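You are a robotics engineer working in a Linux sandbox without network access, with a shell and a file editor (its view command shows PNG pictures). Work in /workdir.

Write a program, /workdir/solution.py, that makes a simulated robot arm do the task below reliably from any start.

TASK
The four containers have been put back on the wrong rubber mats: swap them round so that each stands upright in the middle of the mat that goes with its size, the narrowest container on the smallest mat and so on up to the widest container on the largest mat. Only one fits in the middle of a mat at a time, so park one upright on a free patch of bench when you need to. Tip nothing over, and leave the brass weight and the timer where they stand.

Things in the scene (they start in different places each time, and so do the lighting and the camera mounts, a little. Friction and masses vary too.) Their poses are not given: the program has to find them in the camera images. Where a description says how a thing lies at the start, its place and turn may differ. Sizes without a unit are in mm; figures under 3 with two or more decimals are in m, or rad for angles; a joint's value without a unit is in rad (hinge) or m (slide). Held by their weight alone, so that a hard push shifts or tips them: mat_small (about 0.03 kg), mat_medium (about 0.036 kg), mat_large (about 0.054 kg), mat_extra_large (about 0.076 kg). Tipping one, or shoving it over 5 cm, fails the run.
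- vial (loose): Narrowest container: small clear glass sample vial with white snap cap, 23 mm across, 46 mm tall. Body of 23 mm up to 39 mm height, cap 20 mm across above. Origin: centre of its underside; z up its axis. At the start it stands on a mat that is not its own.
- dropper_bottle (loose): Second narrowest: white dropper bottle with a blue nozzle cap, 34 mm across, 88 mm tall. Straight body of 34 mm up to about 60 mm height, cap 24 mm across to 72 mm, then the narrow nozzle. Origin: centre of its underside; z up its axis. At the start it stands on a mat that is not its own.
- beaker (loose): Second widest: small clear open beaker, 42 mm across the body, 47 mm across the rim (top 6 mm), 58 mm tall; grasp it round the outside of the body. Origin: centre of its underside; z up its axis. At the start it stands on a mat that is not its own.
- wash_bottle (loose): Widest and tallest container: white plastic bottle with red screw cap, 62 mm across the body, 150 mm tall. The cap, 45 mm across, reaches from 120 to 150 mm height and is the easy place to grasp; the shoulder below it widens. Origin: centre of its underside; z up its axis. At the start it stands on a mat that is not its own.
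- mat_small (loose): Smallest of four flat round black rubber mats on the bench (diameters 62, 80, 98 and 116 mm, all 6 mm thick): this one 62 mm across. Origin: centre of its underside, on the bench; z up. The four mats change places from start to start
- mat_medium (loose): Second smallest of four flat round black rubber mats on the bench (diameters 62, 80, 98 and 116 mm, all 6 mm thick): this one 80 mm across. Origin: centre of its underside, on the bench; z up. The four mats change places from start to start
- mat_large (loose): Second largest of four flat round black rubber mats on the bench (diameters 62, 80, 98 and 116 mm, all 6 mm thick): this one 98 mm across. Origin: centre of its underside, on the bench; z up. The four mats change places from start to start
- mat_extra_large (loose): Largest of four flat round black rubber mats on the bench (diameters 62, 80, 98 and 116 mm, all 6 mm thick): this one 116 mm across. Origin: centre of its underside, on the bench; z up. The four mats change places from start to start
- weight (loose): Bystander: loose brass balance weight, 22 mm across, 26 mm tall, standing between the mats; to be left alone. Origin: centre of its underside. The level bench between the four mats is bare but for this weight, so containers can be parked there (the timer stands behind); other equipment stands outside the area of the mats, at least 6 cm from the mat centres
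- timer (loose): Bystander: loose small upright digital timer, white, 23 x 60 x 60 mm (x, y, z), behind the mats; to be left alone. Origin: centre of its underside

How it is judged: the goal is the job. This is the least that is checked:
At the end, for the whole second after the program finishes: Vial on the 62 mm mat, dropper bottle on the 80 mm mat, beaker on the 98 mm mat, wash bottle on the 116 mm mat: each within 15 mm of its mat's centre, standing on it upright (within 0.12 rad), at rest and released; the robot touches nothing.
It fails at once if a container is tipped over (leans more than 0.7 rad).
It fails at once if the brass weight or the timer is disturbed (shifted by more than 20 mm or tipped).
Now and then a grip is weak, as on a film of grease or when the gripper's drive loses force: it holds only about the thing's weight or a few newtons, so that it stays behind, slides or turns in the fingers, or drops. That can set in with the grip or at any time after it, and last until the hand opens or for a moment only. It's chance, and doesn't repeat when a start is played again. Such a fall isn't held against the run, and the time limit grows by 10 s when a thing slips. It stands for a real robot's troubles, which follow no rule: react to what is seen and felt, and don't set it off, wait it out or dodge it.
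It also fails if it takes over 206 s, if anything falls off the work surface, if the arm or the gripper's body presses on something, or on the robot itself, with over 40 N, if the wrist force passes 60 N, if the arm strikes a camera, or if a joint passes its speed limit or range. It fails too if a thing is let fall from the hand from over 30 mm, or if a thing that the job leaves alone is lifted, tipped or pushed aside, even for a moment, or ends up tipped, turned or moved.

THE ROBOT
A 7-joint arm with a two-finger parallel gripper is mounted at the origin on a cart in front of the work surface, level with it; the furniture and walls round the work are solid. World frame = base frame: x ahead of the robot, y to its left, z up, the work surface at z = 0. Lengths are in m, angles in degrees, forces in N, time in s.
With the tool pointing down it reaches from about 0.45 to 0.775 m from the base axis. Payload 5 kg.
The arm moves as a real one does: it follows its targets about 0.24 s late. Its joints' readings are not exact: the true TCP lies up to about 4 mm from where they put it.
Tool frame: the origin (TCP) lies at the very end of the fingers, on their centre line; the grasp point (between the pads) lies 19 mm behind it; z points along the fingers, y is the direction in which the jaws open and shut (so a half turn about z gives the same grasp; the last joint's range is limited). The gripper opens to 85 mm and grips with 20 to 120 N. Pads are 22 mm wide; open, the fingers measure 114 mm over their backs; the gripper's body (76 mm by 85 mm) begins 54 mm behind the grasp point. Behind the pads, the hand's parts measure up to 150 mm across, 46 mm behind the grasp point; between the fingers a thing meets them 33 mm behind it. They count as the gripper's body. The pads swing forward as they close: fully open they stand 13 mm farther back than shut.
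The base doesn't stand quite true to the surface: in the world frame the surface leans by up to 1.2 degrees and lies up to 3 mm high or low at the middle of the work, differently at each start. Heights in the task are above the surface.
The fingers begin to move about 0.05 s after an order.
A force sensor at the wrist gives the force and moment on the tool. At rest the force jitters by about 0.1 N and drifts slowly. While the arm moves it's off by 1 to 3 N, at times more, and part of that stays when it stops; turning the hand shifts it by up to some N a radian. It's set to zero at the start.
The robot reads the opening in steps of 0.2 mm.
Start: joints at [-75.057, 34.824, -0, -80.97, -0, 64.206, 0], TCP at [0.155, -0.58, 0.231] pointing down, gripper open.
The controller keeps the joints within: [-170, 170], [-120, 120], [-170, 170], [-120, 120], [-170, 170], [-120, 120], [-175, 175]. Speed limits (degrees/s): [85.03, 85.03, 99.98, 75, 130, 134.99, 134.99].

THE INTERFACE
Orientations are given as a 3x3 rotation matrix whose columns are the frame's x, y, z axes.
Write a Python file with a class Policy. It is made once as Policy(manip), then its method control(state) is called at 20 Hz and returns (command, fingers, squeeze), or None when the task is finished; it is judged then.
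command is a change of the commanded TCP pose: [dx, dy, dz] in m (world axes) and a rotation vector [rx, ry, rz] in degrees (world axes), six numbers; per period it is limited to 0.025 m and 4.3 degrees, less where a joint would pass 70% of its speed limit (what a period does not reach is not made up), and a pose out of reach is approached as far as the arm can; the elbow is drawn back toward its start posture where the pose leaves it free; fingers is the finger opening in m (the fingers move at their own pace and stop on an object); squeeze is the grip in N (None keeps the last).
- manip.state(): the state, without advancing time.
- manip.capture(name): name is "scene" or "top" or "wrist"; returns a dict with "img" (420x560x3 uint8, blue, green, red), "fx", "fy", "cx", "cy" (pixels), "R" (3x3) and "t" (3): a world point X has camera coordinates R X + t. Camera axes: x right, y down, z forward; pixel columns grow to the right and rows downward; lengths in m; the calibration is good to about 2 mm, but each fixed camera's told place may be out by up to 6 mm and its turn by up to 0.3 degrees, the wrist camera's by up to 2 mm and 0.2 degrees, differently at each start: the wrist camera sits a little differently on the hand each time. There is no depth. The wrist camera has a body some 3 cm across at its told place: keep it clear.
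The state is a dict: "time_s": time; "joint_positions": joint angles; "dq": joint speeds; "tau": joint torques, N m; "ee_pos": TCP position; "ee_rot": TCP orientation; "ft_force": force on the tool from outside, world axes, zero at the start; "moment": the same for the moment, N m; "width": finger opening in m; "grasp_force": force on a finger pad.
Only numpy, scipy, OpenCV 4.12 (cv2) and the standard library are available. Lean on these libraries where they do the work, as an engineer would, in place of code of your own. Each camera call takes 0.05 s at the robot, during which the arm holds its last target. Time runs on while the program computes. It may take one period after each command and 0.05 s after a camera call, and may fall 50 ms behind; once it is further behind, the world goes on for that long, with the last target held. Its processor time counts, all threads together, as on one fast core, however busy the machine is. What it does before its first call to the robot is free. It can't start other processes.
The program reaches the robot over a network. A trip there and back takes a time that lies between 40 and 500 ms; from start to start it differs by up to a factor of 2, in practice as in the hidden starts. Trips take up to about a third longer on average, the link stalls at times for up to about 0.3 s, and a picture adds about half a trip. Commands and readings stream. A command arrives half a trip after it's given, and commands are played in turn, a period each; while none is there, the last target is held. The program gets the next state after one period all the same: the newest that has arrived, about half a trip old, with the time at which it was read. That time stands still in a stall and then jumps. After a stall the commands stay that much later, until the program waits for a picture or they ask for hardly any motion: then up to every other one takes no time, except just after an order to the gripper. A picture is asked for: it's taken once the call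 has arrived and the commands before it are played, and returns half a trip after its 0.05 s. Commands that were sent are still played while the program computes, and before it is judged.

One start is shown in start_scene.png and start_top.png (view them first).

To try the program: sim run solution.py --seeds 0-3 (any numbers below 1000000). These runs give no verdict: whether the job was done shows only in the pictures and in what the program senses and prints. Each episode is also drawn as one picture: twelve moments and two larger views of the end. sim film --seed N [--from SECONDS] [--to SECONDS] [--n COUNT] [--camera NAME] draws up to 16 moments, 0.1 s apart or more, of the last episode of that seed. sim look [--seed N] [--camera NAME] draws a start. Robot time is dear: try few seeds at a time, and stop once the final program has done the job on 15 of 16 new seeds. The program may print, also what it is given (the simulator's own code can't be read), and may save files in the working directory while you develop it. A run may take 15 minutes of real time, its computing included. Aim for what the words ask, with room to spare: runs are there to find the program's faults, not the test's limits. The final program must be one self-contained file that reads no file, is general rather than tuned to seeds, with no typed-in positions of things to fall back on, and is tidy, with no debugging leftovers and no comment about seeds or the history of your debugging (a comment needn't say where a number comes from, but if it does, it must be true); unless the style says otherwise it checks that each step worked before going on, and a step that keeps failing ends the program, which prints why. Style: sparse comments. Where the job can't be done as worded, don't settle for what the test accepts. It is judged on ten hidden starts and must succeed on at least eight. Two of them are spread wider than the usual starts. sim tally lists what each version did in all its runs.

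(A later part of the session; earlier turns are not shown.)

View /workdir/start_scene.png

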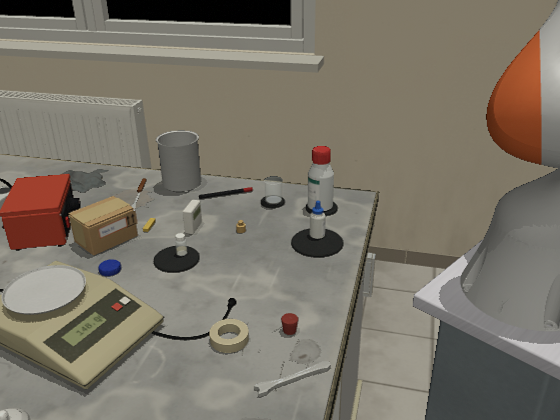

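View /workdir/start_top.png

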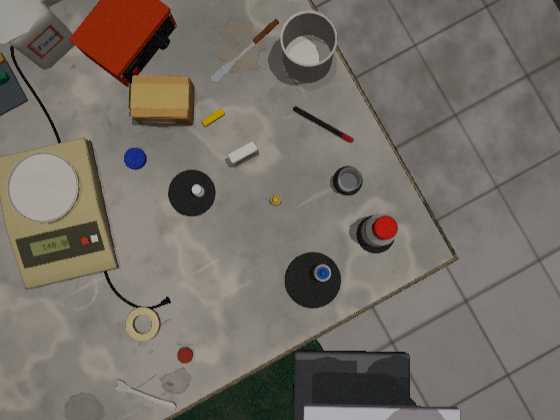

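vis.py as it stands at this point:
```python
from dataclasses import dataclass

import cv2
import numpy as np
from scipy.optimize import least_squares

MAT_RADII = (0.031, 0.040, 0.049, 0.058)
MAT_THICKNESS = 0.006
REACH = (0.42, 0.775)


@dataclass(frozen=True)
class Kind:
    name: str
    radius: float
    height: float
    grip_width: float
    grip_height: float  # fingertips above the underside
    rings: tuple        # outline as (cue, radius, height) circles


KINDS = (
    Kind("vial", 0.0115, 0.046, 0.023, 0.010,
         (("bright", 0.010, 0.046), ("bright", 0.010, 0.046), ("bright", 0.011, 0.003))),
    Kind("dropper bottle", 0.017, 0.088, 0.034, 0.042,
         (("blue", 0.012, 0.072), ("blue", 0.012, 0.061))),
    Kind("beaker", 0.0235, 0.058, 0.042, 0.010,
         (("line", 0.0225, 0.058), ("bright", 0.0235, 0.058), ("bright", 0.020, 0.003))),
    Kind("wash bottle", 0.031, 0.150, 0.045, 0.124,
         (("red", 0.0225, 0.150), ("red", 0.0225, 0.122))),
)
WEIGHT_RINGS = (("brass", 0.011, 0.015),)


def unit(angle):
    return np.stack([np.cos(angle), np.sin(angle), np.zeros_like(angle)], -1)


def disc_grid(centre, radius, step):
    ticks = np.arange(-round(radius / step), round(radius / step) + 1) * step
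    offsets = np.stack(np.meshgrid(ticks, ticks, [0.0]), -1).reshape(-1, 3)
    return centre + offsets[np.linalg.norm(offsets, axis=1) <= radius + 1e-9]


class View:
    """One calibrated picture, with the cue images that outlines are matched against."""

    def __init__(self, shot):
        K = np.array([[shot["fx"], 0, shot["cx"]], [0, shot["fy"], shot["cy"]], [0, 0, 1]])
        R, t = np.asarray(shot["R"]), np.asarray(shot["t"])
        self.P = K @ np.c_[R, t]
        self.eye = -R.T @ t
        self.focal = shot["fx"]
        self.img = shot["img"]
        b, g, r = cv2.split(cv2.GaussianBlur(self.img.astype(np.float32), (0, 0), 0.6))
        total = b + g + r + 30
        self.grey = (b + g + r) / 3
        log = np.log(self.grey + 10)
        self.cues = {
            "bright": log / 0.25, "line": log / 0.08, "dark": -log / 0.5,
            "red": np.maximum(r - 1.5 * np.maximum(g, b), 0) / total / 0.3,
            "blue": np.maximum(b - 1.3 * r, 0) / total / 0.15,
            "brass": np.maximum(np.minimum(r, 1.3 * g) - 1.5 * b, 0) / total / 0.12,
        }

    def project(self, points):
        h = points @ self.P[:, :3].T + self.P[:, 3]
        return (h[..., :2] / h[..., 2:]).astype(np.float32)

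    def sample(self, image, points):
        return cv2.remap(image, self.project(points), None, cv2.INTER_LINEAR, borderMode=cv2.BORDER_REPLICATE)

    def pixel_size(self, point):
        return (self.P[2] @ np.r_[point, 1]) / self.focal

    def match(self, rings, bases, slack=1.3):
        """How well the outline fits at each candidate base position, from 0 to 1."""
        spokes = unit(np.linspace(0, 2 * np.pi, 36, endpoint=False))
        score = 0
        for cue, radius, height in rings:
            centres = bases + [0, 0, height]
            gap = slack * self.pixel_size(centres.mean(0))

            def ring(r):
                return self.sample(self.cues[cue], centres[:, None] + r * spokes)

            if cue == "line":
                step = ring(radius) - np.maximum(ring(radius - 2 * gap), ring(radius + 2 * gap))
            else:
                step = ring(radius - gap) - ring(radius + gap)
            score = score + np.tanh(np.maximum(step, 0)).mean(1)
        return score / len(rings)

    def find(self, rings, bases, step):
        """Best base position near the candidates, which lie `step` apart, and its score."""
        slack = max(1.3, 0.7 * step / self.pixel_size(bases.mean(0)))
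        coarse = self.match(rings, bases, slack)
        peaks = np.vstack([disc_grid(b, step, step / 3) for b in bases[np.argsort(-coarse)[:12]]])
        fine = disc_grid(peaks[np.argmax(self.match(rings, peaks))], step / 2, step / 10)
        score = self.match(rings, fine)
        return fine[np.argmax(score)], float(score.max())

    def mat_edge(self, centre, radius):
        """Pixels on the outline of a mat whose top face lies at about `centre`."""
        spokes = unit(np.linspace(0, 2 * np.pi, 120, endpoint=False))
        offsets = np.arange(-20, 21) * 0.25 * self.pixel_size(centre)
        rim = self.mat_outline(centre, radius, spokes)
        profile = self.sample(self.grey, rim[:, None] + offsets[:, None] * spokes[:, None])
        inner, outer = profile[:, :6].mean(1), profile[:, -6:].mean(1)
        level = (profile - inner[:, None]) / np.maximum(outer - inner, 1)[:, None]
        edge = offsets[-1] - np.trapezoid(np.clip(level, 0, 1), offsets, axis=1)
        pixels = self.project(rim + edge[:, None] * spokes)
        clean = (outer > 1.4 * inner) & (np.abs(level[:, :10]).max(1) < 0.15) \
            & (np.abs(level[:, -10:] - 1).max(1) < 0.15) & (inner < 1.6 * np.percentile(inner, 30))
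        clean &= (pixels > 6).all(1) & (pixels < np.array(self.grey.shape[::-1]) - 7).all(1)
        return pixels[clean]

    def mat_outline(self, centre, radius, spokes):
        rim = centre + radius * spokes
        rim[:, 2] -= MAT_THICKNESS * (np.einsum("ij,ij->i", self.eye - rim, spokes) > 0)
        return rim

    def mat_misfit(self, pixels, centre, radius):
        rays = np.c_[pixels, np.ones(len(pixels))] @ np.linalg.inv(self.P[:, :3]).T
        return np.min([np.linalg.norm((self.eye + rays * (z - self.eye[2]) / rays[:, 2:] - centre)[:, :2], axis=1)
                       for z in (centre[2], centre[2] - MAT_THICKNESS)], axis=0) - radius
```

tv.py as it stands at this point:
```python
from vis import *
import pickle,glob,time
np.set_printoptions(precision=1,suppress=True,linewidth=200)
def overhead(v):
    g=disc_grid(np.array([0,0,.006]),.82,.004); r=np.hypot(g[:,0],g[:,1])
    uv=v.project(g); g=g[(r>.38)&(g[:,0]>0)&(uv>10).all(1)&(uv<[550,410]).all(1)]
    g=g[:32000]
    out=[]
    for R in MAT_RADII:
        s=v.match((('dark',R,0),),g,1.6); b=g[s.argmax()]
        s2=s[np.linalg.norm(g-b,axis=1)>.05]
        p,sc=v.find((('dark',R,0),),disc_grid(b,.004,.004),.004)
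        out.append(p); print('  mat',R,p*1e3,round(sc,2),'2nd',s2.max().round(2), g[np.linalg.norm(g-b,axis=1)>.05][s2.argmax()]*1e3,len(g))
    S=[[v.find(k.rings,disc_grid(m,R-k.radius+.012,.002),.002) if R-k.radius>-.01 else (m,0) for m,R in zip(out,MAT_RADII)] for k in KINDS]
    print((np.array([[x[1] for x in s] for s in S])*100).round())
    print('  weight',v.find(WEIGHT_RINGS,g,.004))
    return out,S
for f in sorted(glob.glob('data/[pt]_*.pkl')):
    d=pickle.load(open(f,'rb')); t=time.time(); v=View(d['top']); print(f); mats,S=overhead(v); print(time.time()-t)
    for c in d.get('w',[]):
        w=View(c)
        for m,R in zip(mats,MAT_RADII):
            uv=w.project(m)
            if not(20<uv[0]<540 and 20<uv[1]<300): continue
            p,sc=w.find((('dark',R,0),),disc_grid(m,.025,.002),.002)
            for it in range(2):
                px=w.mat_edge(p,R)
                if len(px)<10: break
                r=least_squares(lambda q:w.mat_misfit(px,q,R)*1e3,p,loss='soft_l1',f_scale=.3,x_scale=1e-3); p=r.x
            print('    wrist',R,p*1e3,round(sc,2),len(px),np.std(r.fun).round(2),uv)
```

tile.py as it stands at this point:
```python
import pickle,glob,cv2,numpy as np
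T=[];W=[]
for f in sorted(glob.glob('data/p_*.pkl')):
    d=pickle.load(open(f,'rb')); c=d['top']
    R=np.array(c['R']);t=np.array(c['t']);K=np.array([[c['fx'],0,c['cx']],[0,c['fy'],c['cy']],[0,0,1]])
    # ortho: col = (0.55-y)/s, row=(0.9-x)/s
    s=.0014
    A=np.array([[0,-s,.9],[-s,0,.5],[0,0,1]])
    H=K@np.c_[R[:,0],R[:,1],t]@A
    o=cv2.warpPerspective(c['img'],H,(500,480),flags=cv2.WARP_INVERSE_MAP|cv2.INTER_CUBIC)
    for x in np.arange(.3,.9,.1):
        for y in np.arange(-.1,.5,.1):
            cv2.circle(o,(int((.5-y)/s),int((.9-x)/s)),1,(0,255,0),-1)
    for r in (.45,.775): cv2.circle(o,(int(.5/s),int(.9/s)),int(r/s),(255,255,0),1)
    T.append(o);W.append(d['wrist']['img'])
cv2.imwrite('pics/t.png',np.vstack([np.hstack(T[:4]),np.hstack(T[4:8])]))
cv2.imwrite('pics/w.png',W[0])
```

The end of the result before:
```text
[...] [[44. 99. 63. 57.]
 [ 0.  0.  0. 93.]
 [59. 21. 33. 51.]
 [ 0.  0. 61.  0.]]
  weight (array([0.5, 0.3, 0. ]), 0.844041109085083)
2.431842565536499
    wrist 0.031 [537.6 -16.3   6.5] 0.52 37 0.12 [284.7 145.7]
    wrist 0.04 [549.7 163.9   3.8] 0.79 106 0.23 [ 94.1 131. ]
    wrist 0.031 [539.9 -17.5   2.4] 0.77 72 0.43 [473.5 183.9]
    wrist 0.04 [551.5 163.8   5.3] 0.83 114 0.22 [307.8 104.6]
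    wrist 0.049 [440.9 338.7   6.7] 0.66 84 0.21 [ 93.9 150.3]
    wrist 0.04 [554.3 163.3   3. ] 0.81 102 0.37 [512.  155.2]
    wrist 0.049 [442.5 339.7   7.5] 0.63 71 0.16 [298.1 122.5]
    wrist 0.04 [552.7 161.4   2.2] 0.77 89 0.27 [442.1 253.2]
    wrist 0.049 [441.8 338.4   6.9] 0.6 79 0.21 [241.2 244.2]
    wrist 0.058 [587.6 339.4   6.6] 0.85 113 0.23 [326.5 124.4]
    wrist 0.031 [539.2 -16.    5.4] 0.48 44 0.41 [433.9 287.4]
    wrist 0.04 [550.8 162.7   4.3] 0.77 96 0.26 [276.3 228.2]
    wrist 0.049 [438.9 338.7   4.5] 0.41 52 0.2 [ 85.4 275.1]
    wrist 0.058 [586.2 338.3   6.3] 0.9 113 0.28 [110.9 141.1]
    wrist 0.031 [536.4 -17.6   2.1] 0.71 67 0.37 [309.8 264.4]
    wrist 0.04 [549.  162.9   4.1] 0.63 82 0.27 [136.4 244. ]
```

```bash
cd /workdir; cat > solution.py <<'E'
"""Sort four containers onto the rubber mats that match their size.

The overhead camera gives the layout, the wrist camera refines it. Containers are carried
just above the bench, round whatever stands in the way, and are watched in the hand: one
that slips is set down, found again and gripped anew.
"""
from dataclasses import dataclass

import cv2
import numpy as np
from scipy.optimize import least_squares, linear_sum_assignment

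MAT_RADII = (0.031, 0.040, 0.049, 0.058)
MAT_THICKNESS = 0.006
MAT_CLEAR_ZONE = 0.06
WEIGHT_RINGS = (("brass", 0.011, 0.015),)
WEIGHT_SIZE = (0.011, 0.026)
TIMER_SIZE = (0.023, 0.060, 0.060)

PERIOD = 0.05
REACH = (0.42, 0.775)
FULL_OPENING = 0.085
HOVER = 0.195
LIFTS = (0.007, 0.035, 0.070, 0.105, 0.165)
TRAVEL_SPEED, VERTICAL_SPEED, CARRY_SPEED, TOUCH_SPEED = 0.33, 0.2, 0.11, 0.003
TURN_SPEED = np.radians(75)
BUMP_FORCE, TOUCH_FORCE = 15.0, 1.5
CHECK_SPACING = 0.07
SLIP_LIMIT = 0.002
CENTRED = 0.006
MAX_FAILURES = 5


@dataclass(frozen=True)
class Kind:
    name: str
    radius: float
    height: float
    grip_width: float
    grip_height: float  # fingertips above the underside
    squeeze: float
    top_rings: tuple    # outline as (cue, radius, height) circles
    base_rings: tuple = ()

    @property
    def rings(self):
        return self.top_rings + self.base_rings

    @property
    def opening(self):
        return self.grip_width + 0.032


KINDS = (
    Kind("vial", 0.0115, 0.046, 0.023, 0.010, 25,
         (("bright", 0.010, 0.046), ("line", 0.010, 0.046))[:1], (("bright", 0.011, 0.003),)),
    Kind("dropper bottle", 0.017, 0.088, 0.034, 0.042, 30,
         (("blue", 0.012, 0.072), ("blue", 0.012, 0.061))),
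    Kind("beaker", 0.0235, 0.058, 0.042, 0.010, 25,
         (("line", 0.0225, 0.058), ("bright", 0.0235, 0.058)), (("bright", 0.020, 0.003),)),
    Kind("wash bottle", 0.031, 0.150, 0.045, 0.124, 45,
         (("red", 0.0225, 0.150), ("red", 0.0225, 0.122))),
)
WASH = 3


class Failure(Exception):
    """The job cannot go on."""


class Setback(Exception):
    """A step went wrong and may be tried again."""


def unit(angle):
    return np.stack([np.cos(angle), np.sin(angle), np.zeros_like(angle)], -1)


def azimuth(p):
    return np.arctan2(p[..., 1], p[..., 0])


def span(a, b=(0.0, 0.0)):
    """Horizontal distance."""
    return np.linalg.norm(np.asarray(a)[..., :2] - np.asarray(b)[..., :2], axis=-1)


def up(dz):
    return np.array([0.0, 0.0, dz])


def disc_grid(centre, radius, step):
    ticks = np.arange(-round(radius / step), round(radius / step) + 1) * step
    offsets = np.stack(np.meshgrid(ticks, ticks, [0.0]), -1).reshape(-1, 3)
    return centre + offsets[span(offsets) <= radius + 1e-9]


def shortfall(value, wanted):
    return np.maximum(1 - value / wanted, 0) ** 2


class View:
    """One calibrated picture, with the cue images that outlines are matched against."""

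    def __init__(self, shot):
        K = np.array([[shot["fx"], 0, shot["cx"]], [0, shot["fy"], shot["cy"]], [0, 0, 1]])
        R, t = np.asarray(shot["R"]), np.asarray(shot["t"])
        self.P = K @ np.c_[R, t]
        self.eye = -R.T @ t
        self.focal = shot["fx"]
        self.colour = cv2.GaussianBlur(shot["img"].astype(np.float32), (0, 0), 0.6)
        b, g, r = cv2.split(self.colour)
        total = b + g + r + 30
        self.grey = (b + g + r) / 3
        log = np.log(self.grey + 10)
        self.cues = {
            "bright": log / 0.25, "line": log / 0.08, "dark": -log / 0.5,
            "white": np.log(np.minimum(np.minimum(b, g), r) + 10) / 0.25,
            "red": np.maximum(r - 1.5 * np.maximum(g, b), 0) / total / 0.2,
            "blue": np.maximum(b - 1.3 * r, 0) / total / 0.15,
            "brass": np.maximum(np.minimum(r, 1.3 * g) - 1.5 * b, 0) / total / 0.12,
        }

    def project(self, points):
        h = points @ self.P[:, :3].T + self.P[:, 3]
        return (h[..., :2] / h[..., 2:]).astype(np.float32)

    def sees(self, points, margin):
        pixels = self.project(points)
        return ((pixels > margin) & (pixels < np.array(self.grey.shape[::-1]) - margin)).all(-1)

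    def sample(self, image, centres, offsets):
        """Image values at every centre (rows) plus every offset (columns)."""
        a = (centres @ self.P[:, :3].T + self.P[:, 3]).astype(np.float32)
        b = (offsets @ self.P[:, :3].T).astype(np.float32)
        u, v, w = (a[:, None, k] + b[:, k] for k in range(3))
        return cv2.remap(image, u / w, v / w, cv2.INTER_LINEAR, borderMode=cv2.BORDER_REPLICATE)

    def pixel_size(self, point):
        return (self.P[2] @ np.r_[point, 1]) / self.focal

    def match(self, rings, bases, slack=1.3):
        """How well the outline fits at each candidate base position, from 0 to 1."""
        spokes = unit(np.linspace(0, 2 * np.pi, 36, endpoint=False))
        score = 0
        for cue, radius, height in rings:
            centres = bases + up(height)
            gap = slack * self.pixel_size(centres.mean(0))

            def ring(r):
                return self.sample(self.cues[cue], centres, r * spokes)

            if cue == "line":
                step = ring(radius) - np.maximum(ring(radius - 2 * gap), ring(radius + 2 * gap))
            else:
                step = ring(radius - gap) - ring(radius + gap)
            score = score + np.tanh(np.maximum(step, 0)).mean(1)
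        return score / len(rings)

    def find(self, rings, bases, step):
        """Best base position near the candidates, which lie `step` apart, and its score."""
        slack = max(1.3, 0.7 * step / self.pixel_size(bases.mean(0)))
        coarse = self.match(rings, bases, slack)
        peaks = np.vstack([disc_grid(b, step, step / 3) for b in bases[np.argsort(-coarse)[:12]]])
        fine = disc_grid(peaks[np.argmax(self.match(rings, peaks))], step / 2, step / 10)
        score = self.match(rings, fine)
        return fine[np.argmax(score)], float(score.max())

    def find_near(self, rings, base, radius, step=0.0015):
        return self.find(rings, disc_grid(base, radius, step), step)

    def find_timer(self, bases):
        """Centre and long axis of the timer's white top, and the score of its weakest side."""
        depth, length, height = TIMER_SIZE
        tops = bases + up(height)
        white = self.sample(self.cues["white"], tops, np.zeros((1, 3)))[:, 0]
        tops = tops[white > np.median(white) + 0.3]
        gap = 2 * self.pixel_size(tops.mean(0))
        along_side = np.linspace(-0.4, 0.4, 6)[:, None]
        best = (None, None, -1.0)
        for angle in np.radians(np.arange(0, 180, 10)):
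            a, b = unit(angle), unit(angle + np.pi / 2)
            sides = []
            for normal, half, side in ((a, length / 2, depth * b), (b, depth / 2, length * a)):
                for n in (normal, -normal):
                    inner, outer = (self.sample(self.cues["white"], tops, n * d + along_side * side)
                                    for d in (half - gap, half + gap))
                    sides.append(np.tanh(inner - outer).mean(1))
            score = np.min(sides, axis=0)
            if score.max() > best[2]:
                best = (tops[score.argmax()] - up(height), a, float(score.max()))
        return best

    def mat_edge(self, centre, radius):
        """Viewing rays through the clean parts of a mat's outline."""
        spokes = unit(np.linspace(0, 2 * np.pi, 120, endpoint=False))
        rim = centre + radius * spokes
        rim[:, 2] -= MAT_THICKNESS * (((self.eye - rim) * spokes).sum(1) > 0)
        offsets = np.arange(-20, 21) * 0.25 * self.pixel_size(centre)
        profile = cv2.remap(self.grey, self.project(rim[:, None] + offsets[:, None] * spokes[:, None]),
                            None, cv2.INTER_LINEAR)
        inner, outer = profile[:, :6].mean(1), profile[:, -6:].mean(1)
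        level = (profile - inner[:, None]) / np.maximum(outer - inner, 1)[:, None]
        edge = rim + (offsets[-1] - np.trapezoid(np.clip(level, 0, 1), offsets))[:, None] * spokes
        clean = ((outer > 1.4 * inner) & (inner < 1.6 * np.percentile(inner, 30)) & self.sees(edge, 7)
                 & (np.abs(level[:, :10]).max(1) < 0.15) & (np.abs(level[:, -10:] - 1).max(1) < 0.15))
        return edge[clean] - self.eye

    def measure_mat(self, guess, radius, search):
        """Centre of a mat's top face (its height from its apparent size) and the share of outline seen."""
        centre, _ = self.find_near((("dark", radius, 0.0),), guess, search, 0.002)
        for _ in range(2):
            rays = self.mat_edge(centre, radius)
            if len(rays) < 25:
                return guess, 0.0

            def misfit(c):
                reach = [span(self.eye + rays * (z - self.eye[2]) / rays[:, 2:], c)
                         for z in (c[2], c[2] - MAT_THICKNESS)]
                return np.r_[np.minimum(*reach) - radius, 0.05 * (c[2] - guess[2])]

            centre = least_squares(lambda c: 1e3 * misfit(c), centre, loss="soft_l1", f_scale=0.3, x_scale=1e-3).x
        return centre, len(rays) / 120


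class Bench:
    """Where things stand. Container i belongs on mat i; positions are on the supporting face."""

    CELL = 0.003

    def __init__(self, top):
        self.top = top
        self.plane = np.array([0.0, 0.0, MAT_THICKNESS])
        self.height_samples = []
        self.top_error = np.zeros(3)
        grid = disc_grid(up(MAT_THICKNESS), REACH[1] + 0.05, 0.005)
        grid = grid[(span(grid) > REACH[0] - 0.04) & (grid[:, 0] > 0) & top.sees(grid, 10)]
        self.find_mats(grid)
        self.find_containers()
        self.find_bystanders(grid - up(MAT_THICKNESS))
        self.top_mats = self.mats.copy()
        self.map_bare_bench()

    def find_mats(self, grid):
        self.mats = np.zeros((4, 3))
        wash, _ = self.top.find(KINDS[WASH].rings, grid, 0.005)
        for m in (3, 2, 1, 0):
            if m == 0 and (span(self.mats[1:], wash) > MAT_RADII[1:]).all():
                self.mats[0] = wash  # the wash bottle covers the smallest mat completely
                break
            self.mats[m], score = self.top.find((("dark", MAT_RADII[m], 0.0),), grid, 0.005)
            if score < 0.4:
                raise Failure(f"the {2000 * MAT_RADII[m]:.0f} mm mat is not to be seen")
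            grid = grid[span(grid, self.mats[m]) > MAT_RADII[m] + 0.02]

    def find_containers(self):
        fits = [[self.top.find_near(kind.rings, mat, max(radius - kind.radius, 0) + 0.01, 0.002)
                 for mat, radius in zip(self.mats, MAT_RADII)] for kind in KINDS]
        _, on = linear_sum_assignment([[score for _, score in row] for row in fits], maximize=True)
        self.things = np.array([row[m][0] for row, m in zip(fits, on)])

    def find_bystanders(self, grid):
        grid = grid[span(grid, self.mats.mean(0)) < 0.4]
        weight, weight_score = self.top.find(WEIGHT_RINGS, grid, 0.005)
        timer, axis, timer_score = self.top.find_timer(grid)
        if weight_score < 0.4 or timer_score < 0.1:
            raise Failure("the brass weight or the timer is not to be seen")
        self.bystanders = [(weight, *WEIGHT_SIZE)]
        self.bystanders += [(timer + s * axis, 0.017, TIMER_SIZE[2]) for s in (-0.02, 0.0, 0.02)]

    def map_bare_bench(self):
        """Distance to the nearest spot that is neither between the mats nor featureless bench."""
        ticks = np.arange(300) * self.CELL
        self.corner = self.mats.mean(0) * [1, 1, 0] - [ticks[-1] / 2, ticks[-1] / 2, 0]
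        plan = self.top.sample(np.log(self.top.colour + 10), self.corner + np.outer(ticks, [0, 1, 0]),
                               np.outer(ticks, [1, 0, 0]))
        relief = cv2.morphologyEx(plan, cv2.MORPH_GRADIENT, np.ones((3, 3))).max(2)
        _, regions = cv2.connectedComponents((relief < 0.2).astype(np.uint8), connectivity=4)
        cells = np.round((self.mats - self.corner)[:, :2] / self.CELL).astype(np.int32)
        bare = cv2.fillConvexPoly(np.zeros(regions.shape, np.uint8), cv2.convexHull(cells), 1)
        for cell in cells:
            cv2.circle(bare, cell.tolist(), round(MAT_CLEAR_ZONE / self.CELL), 1, -1)
        bare[regions == np.bincount(regions[(bare > 0) & (regions > 0)]).argmax()] = 1
        bare = cv2.morphologyEx(bare, cv2.MORPH_CLOSE, np.ones((2, 2)))
        self.bare_map = cv2.distanceTransform(bare, cv2.DIST_L2, 5) * self.CELL

    def bare(self, points):
        cells = np.round((points - self.top_error - self.corner)[..., :2] / self.CELL).astype(int)
        cells = np.clip(cells, 0, len(self.bare_map) - 1)
        return self.bare_map[cells[..., 1], cells[..., 0]]

    def refit_plane(self):
        points, weights = map(np.array, zip(*self.height_samples))
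        rows = np.vstack([np.c_[points[:, :2], np.ones(len(points))] * weights[:, None], 0.1 * np.eye(3)[:2]])
        self.plane = np.linalg.lstsq(rows, np.r_[points[:, 2] * weights, 0, 0], rcond=None)[0]

    def mat_level(self, p):
        """The point above or below p in the plane of the mats' top faces."""
        return np.r_[p[:2], self.plane @ np.r_[p[:2], 1]]

    def mat_under(self, p):
        inside = np.flatnonzero(span(self.mats, p) < MAT_RADII)
        return int(inside[0]) if len(inside) else None

    def ground(self, p):
        return self.mat_level(p) - up(MAT_THICKNESS if self.mat_under(p) is None else 0)

    def mat_gaps(self, points):
        return span(points[..., None, :], self.mats) - MAT_RADII

    def obstacles(self, but):
        """Upright cylinders (base, radius, top above the bench)."""
        return [(p + self.top_error, r, h) for p, r, h in self.bystanders] + \
               [(self.things[i], k.radius, k.height + MAT_THICKNESS) for i, k in enumerate(KINDS) if i != but]

    def clearance(self, i, points, yaw, lift, opening):
        """Least gap between any obstacle and the hand holding container i `lift` above the bench."""
        kind = KINDS[i]
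        tips = lift + kind.grip_height
        # Capsules along the jaw axis: offset across it, half length, radius, underside.
        parts = ((0.0, 0.0, kind.radius, lift), (0.0, opening / 2 + 0.004, 0.016, tips),
                 (0.0, 0.055, 0.022, tips + 0.035), (0.0, 0.006, 0.042, tips + 0.068),
                 (0.067, 0.004, 0.020, tips + 0.120))
        gap = np.full(points.shape[:-1], 1.0)
        for base, radius, top in self.obstacles(i):
            x, y = (base - points) @ unit(yaw), np.abs((base - points) @ unit(yaw + np.pi / 2))
            for offset, half, thickness, underside in parts:
                if underside < top + 0.008:
                    gap = np.minimum(gap, np.hypot(x - offset, np.maximum(y - half, 0)) - thickness - radius)
        return gap

    def stance_cost(self, i, point, yaw):
        """Cost of opening the hand round container i at this point."""
        gap = self.clearance(i, point, yaw, 0.0, KINDS[i].opening)
        fingers = point + np.outer([-1, 1], unit(yaw + np.pi / 2)) * (KINDS[i].opening / 2 + 0.01)
        cost = 1.5 * shortfall(gap, 0.025) + 0.15 * shortfall(self.bare(fingers), 0.025).max()
        return cost if gap > 0.002 else np.inf

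    def plan_carry(self, i, goal, present_yaw):
        """Hand yaw, lift and corner points of the lowest good route for container i."""
        kind, start = KINDS[i], self.things[i]
        vias = disc_grid((start + goal) / 2, 0.22, 0.02)
        share = np.linspace(0, 1, 16)[:, None]
        legs = np.stack([vias - start, goal - vias], 1)
        points = np.concatenate([start + share * legs[:, :1], vias[:, None] + share * legs[:, 1:]], 1)
        lengths = span(legs)
        ds = np.repeat(lengths, len(share), 1) / len(share)
        ends = span(np.array([start, goal]))
        reachable = ((span(points) >= min(REACH[0], ends.min()) - 1e-3)
                     & (span(points) <= max(REACH[1], ends.max()) + 1e-3)).all(1)
        others = [m for m in range(4) if m not in (self.mat_under(start), self.mat_under(goal))]
        over_mats = self.mat_gaps(points)[..., others].min(-1) < kind.radius + 0.008
        bare = self.bare(points)
        route_cost = (ds * (1 + 4 * over_mats + 8 * shortfall(bare, kind.radius + 0.025))).sum(1)
        middle = (azimuth(start) + azimuth(goal)) / 2
        for lift in LIFTS:
            best = (np.inf,)
            usable = np.flatnonzero(reachable & ((bare.min(1) > kind.radius) | (lift > TIMER_SIZE[2])))
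            for yaw in middle + np.radians(np.arange(-120, 121, 15)):
                cost = self.stance_cost(i, start, yaw) + self.stance_cost(i, goal, yaw)
                if cost >= best[0] or not len(usable):
                    continue
                gap = self.clearance(i, points[usable], yaw, lift + MAT_THICKNESS, kind.grip_width)
                # Moving along the jaw axis keeps a sliding container caged between the pads.
                sideways = np.abs(legs[usable] @ unit(yaw)).sum(1)
                cost = cost + route_cost[usable] + sideways + 0.03 * abs(yaw - present_yaw) \
                    + 10 * (ds[usable] * shortfall(gap, 0.03)).sum(1)
                cost[gap.min(1) < min(0.012, gap[0, 0] - 1e-3, gap[0, -1] - 1e-3)] = np.inf
                if cost.min() < best[0]:
                    best = (cost.min(), yaw, lift, np.array([start, vias[usable[cost.argmin()]], goal]))
            if np.isfinite(best[0]):
                return best[1:]
        raise Failure(f"there is no room for the hand to move the {kind.name}")

    def checkpoints(self, i, corners):
        """The route cut into hops that end where container i could be set down flat."""
        distances = np.r_[0, np.cumsum(span(np.diff(corners, axis=0)))]
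        s = np.linspace(0, distances[-1], int(distances[-1] / 0.003) + 2)
        points = np.array([self.mat_level(p) for p in np.stack([np.interp(s, distances, c) for c in corners.T], 1)])
        gaps = self.mat_gaps(points).min(1)
        on_bench = gaps > KINDS[i].radius + 0.008
        hops, first = [], 0
        for k in range(1, len(s) - 1):
            before_mat = on_bench[k] and not on_bench[k + 1]
            due = on_bench[k] and s[k] - s[first] > CHECK_SPACING and on_bench[k:k + 9].all() and k + 9 < len(s)
            if before_mat or due:
                hops.append(points[first:k + 1])
                first = k
        return hops + [points[first:]]

    def parking(self, i, waiting):
        """A free patch for container i that keeps out of the way of the other moves, and its cost."""
        kind = KINDS[i]
        spots = disc_grid(self.mats.mean(0), 0.3, 0.01)
        gaps = np.min([span(spots, p) - r for p, r, _ in self.obstacles(i)], axis=0) - kind.radius
        fine = ((self.bare(spots) > kind.radius + 0.025) & (self.mat_gaps(spots).min(1) > kind.radius + 0.015)
                & (gaps > 0.03) & (span(spots) > REACH[0] + 0.02) & (span(spots) < REACH[1] - 0.03))
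        cost = span(spots, self.things[i]) + span(spots, self.mats[i]) + 2 * shortfall(gaps, 0.08)
        cost += 2 * shortfall(span(spots[:, None], self.mats).min(1), 0.10 + kind.radius)
        cost += shortfall(self.bare(spots), kind.radius + 0.05)
        for j in set(waiting) - {i}:
            lane = np.linspace(self.things[j], self.mats[j], 20)
            cost += 0.3 * shortfall(span(spots[:, None], lane).min(1), kind.radius + 0.07)
        cost[~fine] = np.inf
        return spots[cost.argmin()], cost.min()


class Policy:
    def __init__(self, manip):
        self.manip = manip
        self.steps = self.run()
        self.fingers, self.squeeze = FULL_OPENING, 30.0
        self.state = self.pose = self.bench = None
        self.stale_mats = set()

    def control(self, state):
        self.state = state
        try:
            return next(self.steps, None)
        except (Failure, Setback) as reason:
            print(f"Giving up: {reason}")
            return None

    # Motion. `pose` is the commanded x, y, z and yaw of the downward-pointing tool.

    def measured_pose(self):
        yaw = azimuth(np.asarray(self.state["ee_rot"])[:, 0])
        if self.pose is not None:
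            yaw += 2 * np.pi * np.round((self.pose[3] - yaw) / (2 * np.pi))
        return np.r_[self.state["ee_pos"], yaw]

    def force(self):
        return np.array(self.state["ft_force"])

    def step(self, pose):
        change, self.pose = pose - self.pose, pose
        return np.r_[change[:3], 0, 0, np.degrees(change[3])], self.fingers, self.squeeze

    def follow(self, poses, speed, guarded=True):
        """Run through closely spaced poses with a smooth start and stop."""
        poses = np.vstack([self.pose, poses])
        change = np.diff(poses, axis=0)
        times = np.r_[0, np.cumsum(np.maximum(np.linalg.norm(change[:, :3], axis=1) / speed,
                                              np.abs(change[:, 3]) / TURN_SPEED))]
        cruise = int(times[-1] / PERIOD) + 1
        rates = np.convolve(np.ones(cruise), np.ones(min(7, cruise + 2)))
        rest = self.force()
        for t in np.cumsum(rates) / rates.sum() * times[-1]:
            yield self.step(np.array([np.interp(t, times, c) for c in poses.T]))
            if guarded and np.linalg.norm(self.force() - rest) > BUMP_FORCE:
                yield self.step(self.measured_pose())
                raise Setback("the hand met something")

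    def move(self, point, speed, guarded=True):
        yield from self.follow([np.r_[point, self.pose[3]]], speed, guarded)

    def settle(self, tolerance):
        """Wait for the arm to arrive, making up for any motion that the controller cut short."""
        goal = self.pose
        for _ in range(3):
            deadline = self.state["time_s"] + 2.5
            while self.state["time_s"] < deadline:
                error = self.measured_pose() - goal
                if np.linalg.norm(error[:3]) < tolerance and abs(error[3]) < 10 * tolerance:
                    return
                yield self.step(goal)
            self.pose = self.measured_pose()
            yield from self.follow([goal], CARRY_SPEED)
        raise Failure("the arm does not reach its target")

    def rise(self):
        height = self.bench.mat_level(self.pose)[2] + HOVER
        if self.pose[2] < height - 0.02:
            yield from self.move(np.r_[self.pose[:2], height], VERTICAL_SPEED, guarded=False)

    def hover(self, point, yaw):
        """Swing round the base, above everything, to look down on a point."""
        yield from self.rise()
        goal = self.bench.mat_level(point) + up(HOVER)
        r, a, z, turn = np.linspace([span(self.pose), azimuth(self.pose), *self.pose[2:]],
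                                    [span(goal), azimuth(goal), goal[2], yaw], 30).T
        if span(self.pose, goal) > 0.002 or abs(yaw - self.pose[3]) > 0.01:
            yield from self.follow(np.c_[r * np.cos(a), r * np.sin(a), z, turn], TRAVEL_SPEED)
        yield from self.settle(0.003)

    def open_hand(self, opening):
        self.fingers = opening
        deadline = self.state["time_s"] + 4
        while self.state["width"] < opening - 0.004:
            if self.state["time_s"] > deadline:
                raise Failure("the hand does not open")
            yield self.step(self.pose)

    def close_hand(self, kind):
        self.fingers, self.squeeze = 0.0, kind.squeeze
        deadline = self.state["time_s"] + 4
        width, since = self.state["width"], self.state["time_s"]
        while self.state["time_s"] < deadline:
            yield self.step(self.pose)
            if abs(self.state["width"] - width) > 0.0005 or width > kind.opening - 0.005:
                width, since = self.state["width"], self.state["time_s"]
            elif self.state["time_s"] > since + 0.25:
                break
        if not -0.005 < self.state["width"] - kind.grip_width < 0.007:
            raise Setback(f"the fingers closed to {1000 * self.state['width']:.0f} mm")

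    def touch_down(self, lowest):
        """Lower the load until the wrist feels it land, or down to `lowest`."""
        yield from self.settle(0.0007)
        rest = self.force()[2]
        while self.state["ee_pos"][2] > lowest + 0.0005:
            if self.force()[2] - rest > TOUCH_FORCE:
                yield self.step(np.r_[self.pose[:2], self.state["ee_pos"][2], self.pose[3]])
                return
            if self.pose[2] > lowest:
                yield self.step(self.pose - [0, 0, TOUCH_SPEED * PERIOD, 0])
            else:
                yield from self.settle(0.003)
                yield self.step(self.pose)
                if np.abs(self.state["dq"]).max() < 0.3:
                    return

    # Looking.

    def look(self, search=0.012):
        """Take a wrist picture and update the mats that are in good view."""
        bench, view = self.bench, View(self.manip.capture("wrist"))
        for m, radius in enumerate(MAT_RADII):
            distance = span(bench.mats[m], self.pose)
            if distance > 0.2 or not view.sees(bench.mats[m], 30):
                continue
            stale = m in self.stale_mats
            centre, share = view.measure_mat(bench.mat_level(bench.mats[m]), radius, 0.04 if stale else search)
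            if share > 0.4:
                bench.height_samples.append((centre, share * radius / MAT_RADII[-1] / (1 + (distance / 0.1) ** 2)))
                bench.refit_plane()
            if share > 0.3 and distance < radius + 0.01:
                bench.mats[m] = centre
                self.stale_mats.discard(m)
        return view

    def locate(self, view, i, search):
        bench, kind = self.bench, KINDS[i]
        found, score = view.find_near(kind.rings, bench.ground(bench.things[i]), search)
        found, score = view.find_near(kind.rings, bench.ground(found), 0.004)
        if score < 0.3:
            raise Setback(f"the {kind.name} is not seen standing where it should be")
        bench.things[i] = found

    def survey(self):
        """Visit every mat with the wrist camera, and correct the overhead picture by what it shows."""
        bench = self.bench
        errors = []
        for m in np.argsort(azimuth(bench.mats)):
            yield from self.hover(bench.mats[m], azimuth(bench.mats[m]))
            self.stale_mats.add(m)
            view = self.look(0.025)
            if m not in self.stale_mats:
                errors.append((bench.mats[m] - bench.top_mats[m]) * [1, 1, 0])
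            self.locate(view, np.argmin(span(bench.things, bench.mats[m])), 0.025)
        if len(errors) < 2:
            raise Failure("the wrist camera does not find the mats")
        bench.top_error = np.mean(errors, axis=0)

    def grip_watcher(self, i):
        """A test that raises a Setback once container i no longer sits in the hand as it does now."""
        kind, shot, width = KINDS[i], self.manip.capture("wrist"), self.state["width"]
        seat, _ = View(shot).find_near(kind.top_rings, self.pose[:3] - up(kind.grip_height), 0.008, 0.001)

        def check():
            # With the first picture's camera pose, whatever moves with the hand stands still.
            view = View({**shot, "img": self.manip.capture("wrist")["img"]})
            found, score = view.find_near(kind.top_rings, seat, 0.012, 0.001)
            if span(found, seat) > SLIP_LIMIT or score < 0.15 or abs(self.manip.state()["width"] - width) > 0.003:
                raise Setback(f"the {kind.name} slipped")

        return check

    # The job.

    def carry(self, i, corners, lift):
        bench, kind = self.bench, KINDS[i]
        check = self.grip_watcher(i)
        raised = up(kind.grip_height + lift)
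        hops = bench.checkpoints(i, corners)
        if lift > LIFTS[0]:
            hops = [np.vstack(hops)]
        yield from self.move(bench.mat_level(corners[0]) + up(kind.grip_height + LIFTS[0]), 0.04, guarded=False)
        yield from self.settle(0.004)
        check()
        for hop in hops:
            yield from self.follow(np.c_[hop + raised, np.full(len(hop), self.pose[3])], CARRY_SPEED)
            check()
        return check

    def transfer(self, i, goal):
        """Move container i to the goal. After a setback it is left standing wherever it got to."""
        bench, kind = self.bench, KINDS[i]
        yaw, lift, corners = bench.plan_carry(i, goal, self.pose[3])
        self.fingers = kind.opening
        yield from self.hover(bench.things[i], yaw)
        self.locate(self.look(), i, 0.012)
        corners[0] = bench.things[i]
        grasp = bench.things[i] + up(kind.grip_height)
        yield from self.follow([np.r_[grasp[:2], self.pose[2] - 0.01, yaw], np.r_[grasp + up(0.02), yaw]],
                               VERTICAL_SPEED)
        yield from self.move(grasp, 0.06)
        yield from self.settle(0.002)
        setback = None
        try:
            yield from self.close_hand(kind)
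            yield from self.carry(i, corners, lift)
            yield from self.move(bench.ground(goal) + up(kind.grip_height + 0.003), 0.05)
        except Setback as reason:
            setback = reason
        yield from self.touch_down(bench.ground(self.pose)[2] + kind.grip_height - 0.004)
        bench.things[i] = bench.ground(self.pose)
        if self.state["width"] > kind.grip_width / 2:
            yield from self.open_hand(kind.opening)
        yield from self.hover(bench.things[i], yaw)
        yield from self.open_hand(kind.opening)
        self.locate(self.look(), i, 0.05 if setback else 0.015)
        if setback:
            raise setback

    def next_move(self):
        """The container to move next and where to, or None when all are home."""
        bench = self.bench
        waiting = [i for i in range(4) if span(bench.things[i], bench.mats[i]) > CENTRED]
        if not waiting:
            return None
        free = [i for i in waiting if all(span(bench.things[j], bench.mats[i]) > MAT_RADII[i] + KINDS[j].radius / 2
                                          for j in range(4) if j != i)]
        if free:
            i = min(free, key=lambda i: span(bench.things[i], self.pose))
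            return i, bench.mats[i]
        blocking = [i for i in waiting if bench.mat_gaps(bench.things[i]).min() < KINDS[i].radius / 2]
        spots = {i: bench.parking(i, waiting) for i in blocking}
        i = min(spots, key=lambda i: spots[i][1])
        if not np.isfinite(spots[i][1]):
            raise Failure("there is no free patch to park on")
        return i, spots[i][0]

    def run(self):
        self.pose = self.measured_pose()
        self.bench = Bench(View(self.manip.capture("top")))
        yield from self.survey()
        failures = [0] * 4
        while (move := self.next_move()) is not None:
            i, goal = move
            try:
                yield from self.transfer(i, goal.copy())
            except Setback as reason:
                failures[i] += 1
                if failures[i] >= MAX_FAILURES:
                    raise Failure(f"moving the {KINDS[i].name} keeps failing: {reason}")
                print(f"Trying again: {reason}")
        print("All four containers stand on their mats.")
E
cat > tv.py <<'E'
from solution import *
import pickle,glob,time,sys
np.set_printoptions(precision=3,suppress=True,linewidth=200)
T=[]
for f in sorted(glob.glob(sys.argv[1] if len(sys.argv)>1 else 'data/[pt]_*.pkl')):
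    d=pickle.load(open(f,'rb')); t=time.process_time(); v=View(d['top']); b=Bench(v); t1=time.process_time()-t
    ticks=np.arange(300)*.003
    o=v.sample(v.colour,b.corner+np.outer(ticks,[0,1,0]),np.outer(ticks,[1,0,0])); o[b.bare_map==0]*=[.6,.6,1.3]
    o=cv2.resize(np.clip(o,0,255).astype(np.uint8),None,fx=2,fy=2)
    P=lambda p:tuple(int(x) for x in (p-b.corner)[:2]/.0015)
    for p,r,h in b.obstacles(None): cv2.circle(o,P(p),int(r/.0015),(255,255,0),1)
    pol=Policy(None); pol.bench=b; pol.pose=np.array([.5,.3,.2,.5]); L=[]
    while (m:=pol.next_move()):
        i,g=m; t=time.process_time(); yaw,lift,c=b.plan_carry(i,g,pol.pose[3]); L.append((i,lift,round(np.degrees(yaw)),round(time.process_time()-t,2)))
        col=[(255,255,255),(255,0,0),(0,255,0),(0,0,255)][i]
        cv2.polylines(o,[np.array([P(x) for x in c])],False,col,1)
        for h in b.checkpoints(i,c): cv2.circle(o,P(h[-1]),3,col,-1)
        cv2.line(o,P(g-.04*unit(yaw+np.pi/2)),P(g+.04*unit(yaw+np.pi/2)),col,2)
        b.things[i]=g; pol.pose=np.r_[g,yaw]
    print(f,round(t1,2),L); T.append(o[70:530,70:530])
while len(T)%4: T.append(T[0]*0)
cv2.imwrite('pics/t.png',np.vstack([np.hstack(T[k:k+4]) for k in range(0,len(T),4)]))
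E
OMP_NUM_THREADS=1 python3 tv.py
```

View /workdir/pics/t.png

```text
data/p_1799215058280.pkl 0.55 [(1, 0.007, 64, 0.08), (3, 0.007, 2, 0.05), (2, 0.007, -30, 0.07), (0, 0.007, -32, 0.08), (1, 0.007, 154, 0.04)]
data/p_1799215058412.pkl 0.54 [(0, 0.007, 107, 0.08), (2, 0.035, -30, 0.12), (3, 0.007, 43, 0.03), (1, 0.007, 82, 0.04), (0, 0.007, 26, 0.04)]
data/p_1799215059519.pkl 0.51 [(3, 0.007, 70, 0.03), (2, 0.007, -40, 0.06), (3, 0.007, 40, 0.02), (1, 0.007, -35, 0.07), (0, 0.007, -80, 0.07), (1, 0.007, -86, 0.06)]
data/p_1799215059858.pkl 0.58 [(1, 0.007, -11, 0.06), (3, 0.007, 11, 0.05), (1, 0.007, 33, 0.07), (0, 0.007, -14, 0.08), (2, 0.007, 23, 0.09), (0, 0.007, 21, 0.07)]
data/p_1799215065932.pkl 0.53 [(0, 0.007, -34, 0.08), (1, 0.007, 62, 0.06), (3, 0.007, 36, 0.03), (2, 0.007, -23, 0.08), (0, 0.007, 50, 0.09)]
data/p_1799215066440.pkl 0.53 [(1, 0.007, 61, 0.05), (3, 0.007, 38, 0.04), (1, 0.007, 13, 0.06), (0, 0.007, -14, 0.09), (2, 0.035, -13, 0.12), (0, 0.007, 9, 0.06)]
data/p_1799215068026.pkl 0.56 [(2, 0.007, 15, 0.08), (0, 0.007, 42, 0.12), (1, 0.007, 30, 0.08), (3, 0.007, 37, 0.06), (2, 0.007, 28, 0.1)]
data/p_1799215068203.pkl 0.43 [(0, 0.007, 100, 0.09), (2, 0.007, 62, 0.09), (0, 0.007, 2, 0.07), (1, 0.007, -42, 0.02), (3, 0.007, -83, 0.03), (1, 0.007, -75, 0.04)]
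data/t_1799215245960.pkl 0.42 [(0, 0.007, 76, 0.07), (2, 0.007, -8, 0.07), (3, 0.007, -51, 0.05), (1, 0.007, 54, 0.08), (0, 0.007, -42, 0.06)]
data/t_1799215246252.pkl 0.34 [(3, 0.007, 52, 0.02), (2, 0.007, 57, 0.05), (0, 0.007, 24, 0.06), (1, 0.007, 9, 0.05), (3, 0.007, 38, 0.03)]
data/t_1799215253684.pkl 0.37 [(0, 0.007, 80, 0.09), (2, 0.007, -2, 0.06), (3, 0.007, -16, 0.03), (1, 0.007, 24, 0.06), (0, 0.007, 101, 0.08)]
data/t_1799215256605.pkl 0.38 [(0, 0.007, 27, 0.08), (1, 0.007, -7, 0.07), (3, 0.007, -86, 0.05), (2, 0.007, 18, 0.1), (0, 0.007, -42, 0.06)]
```

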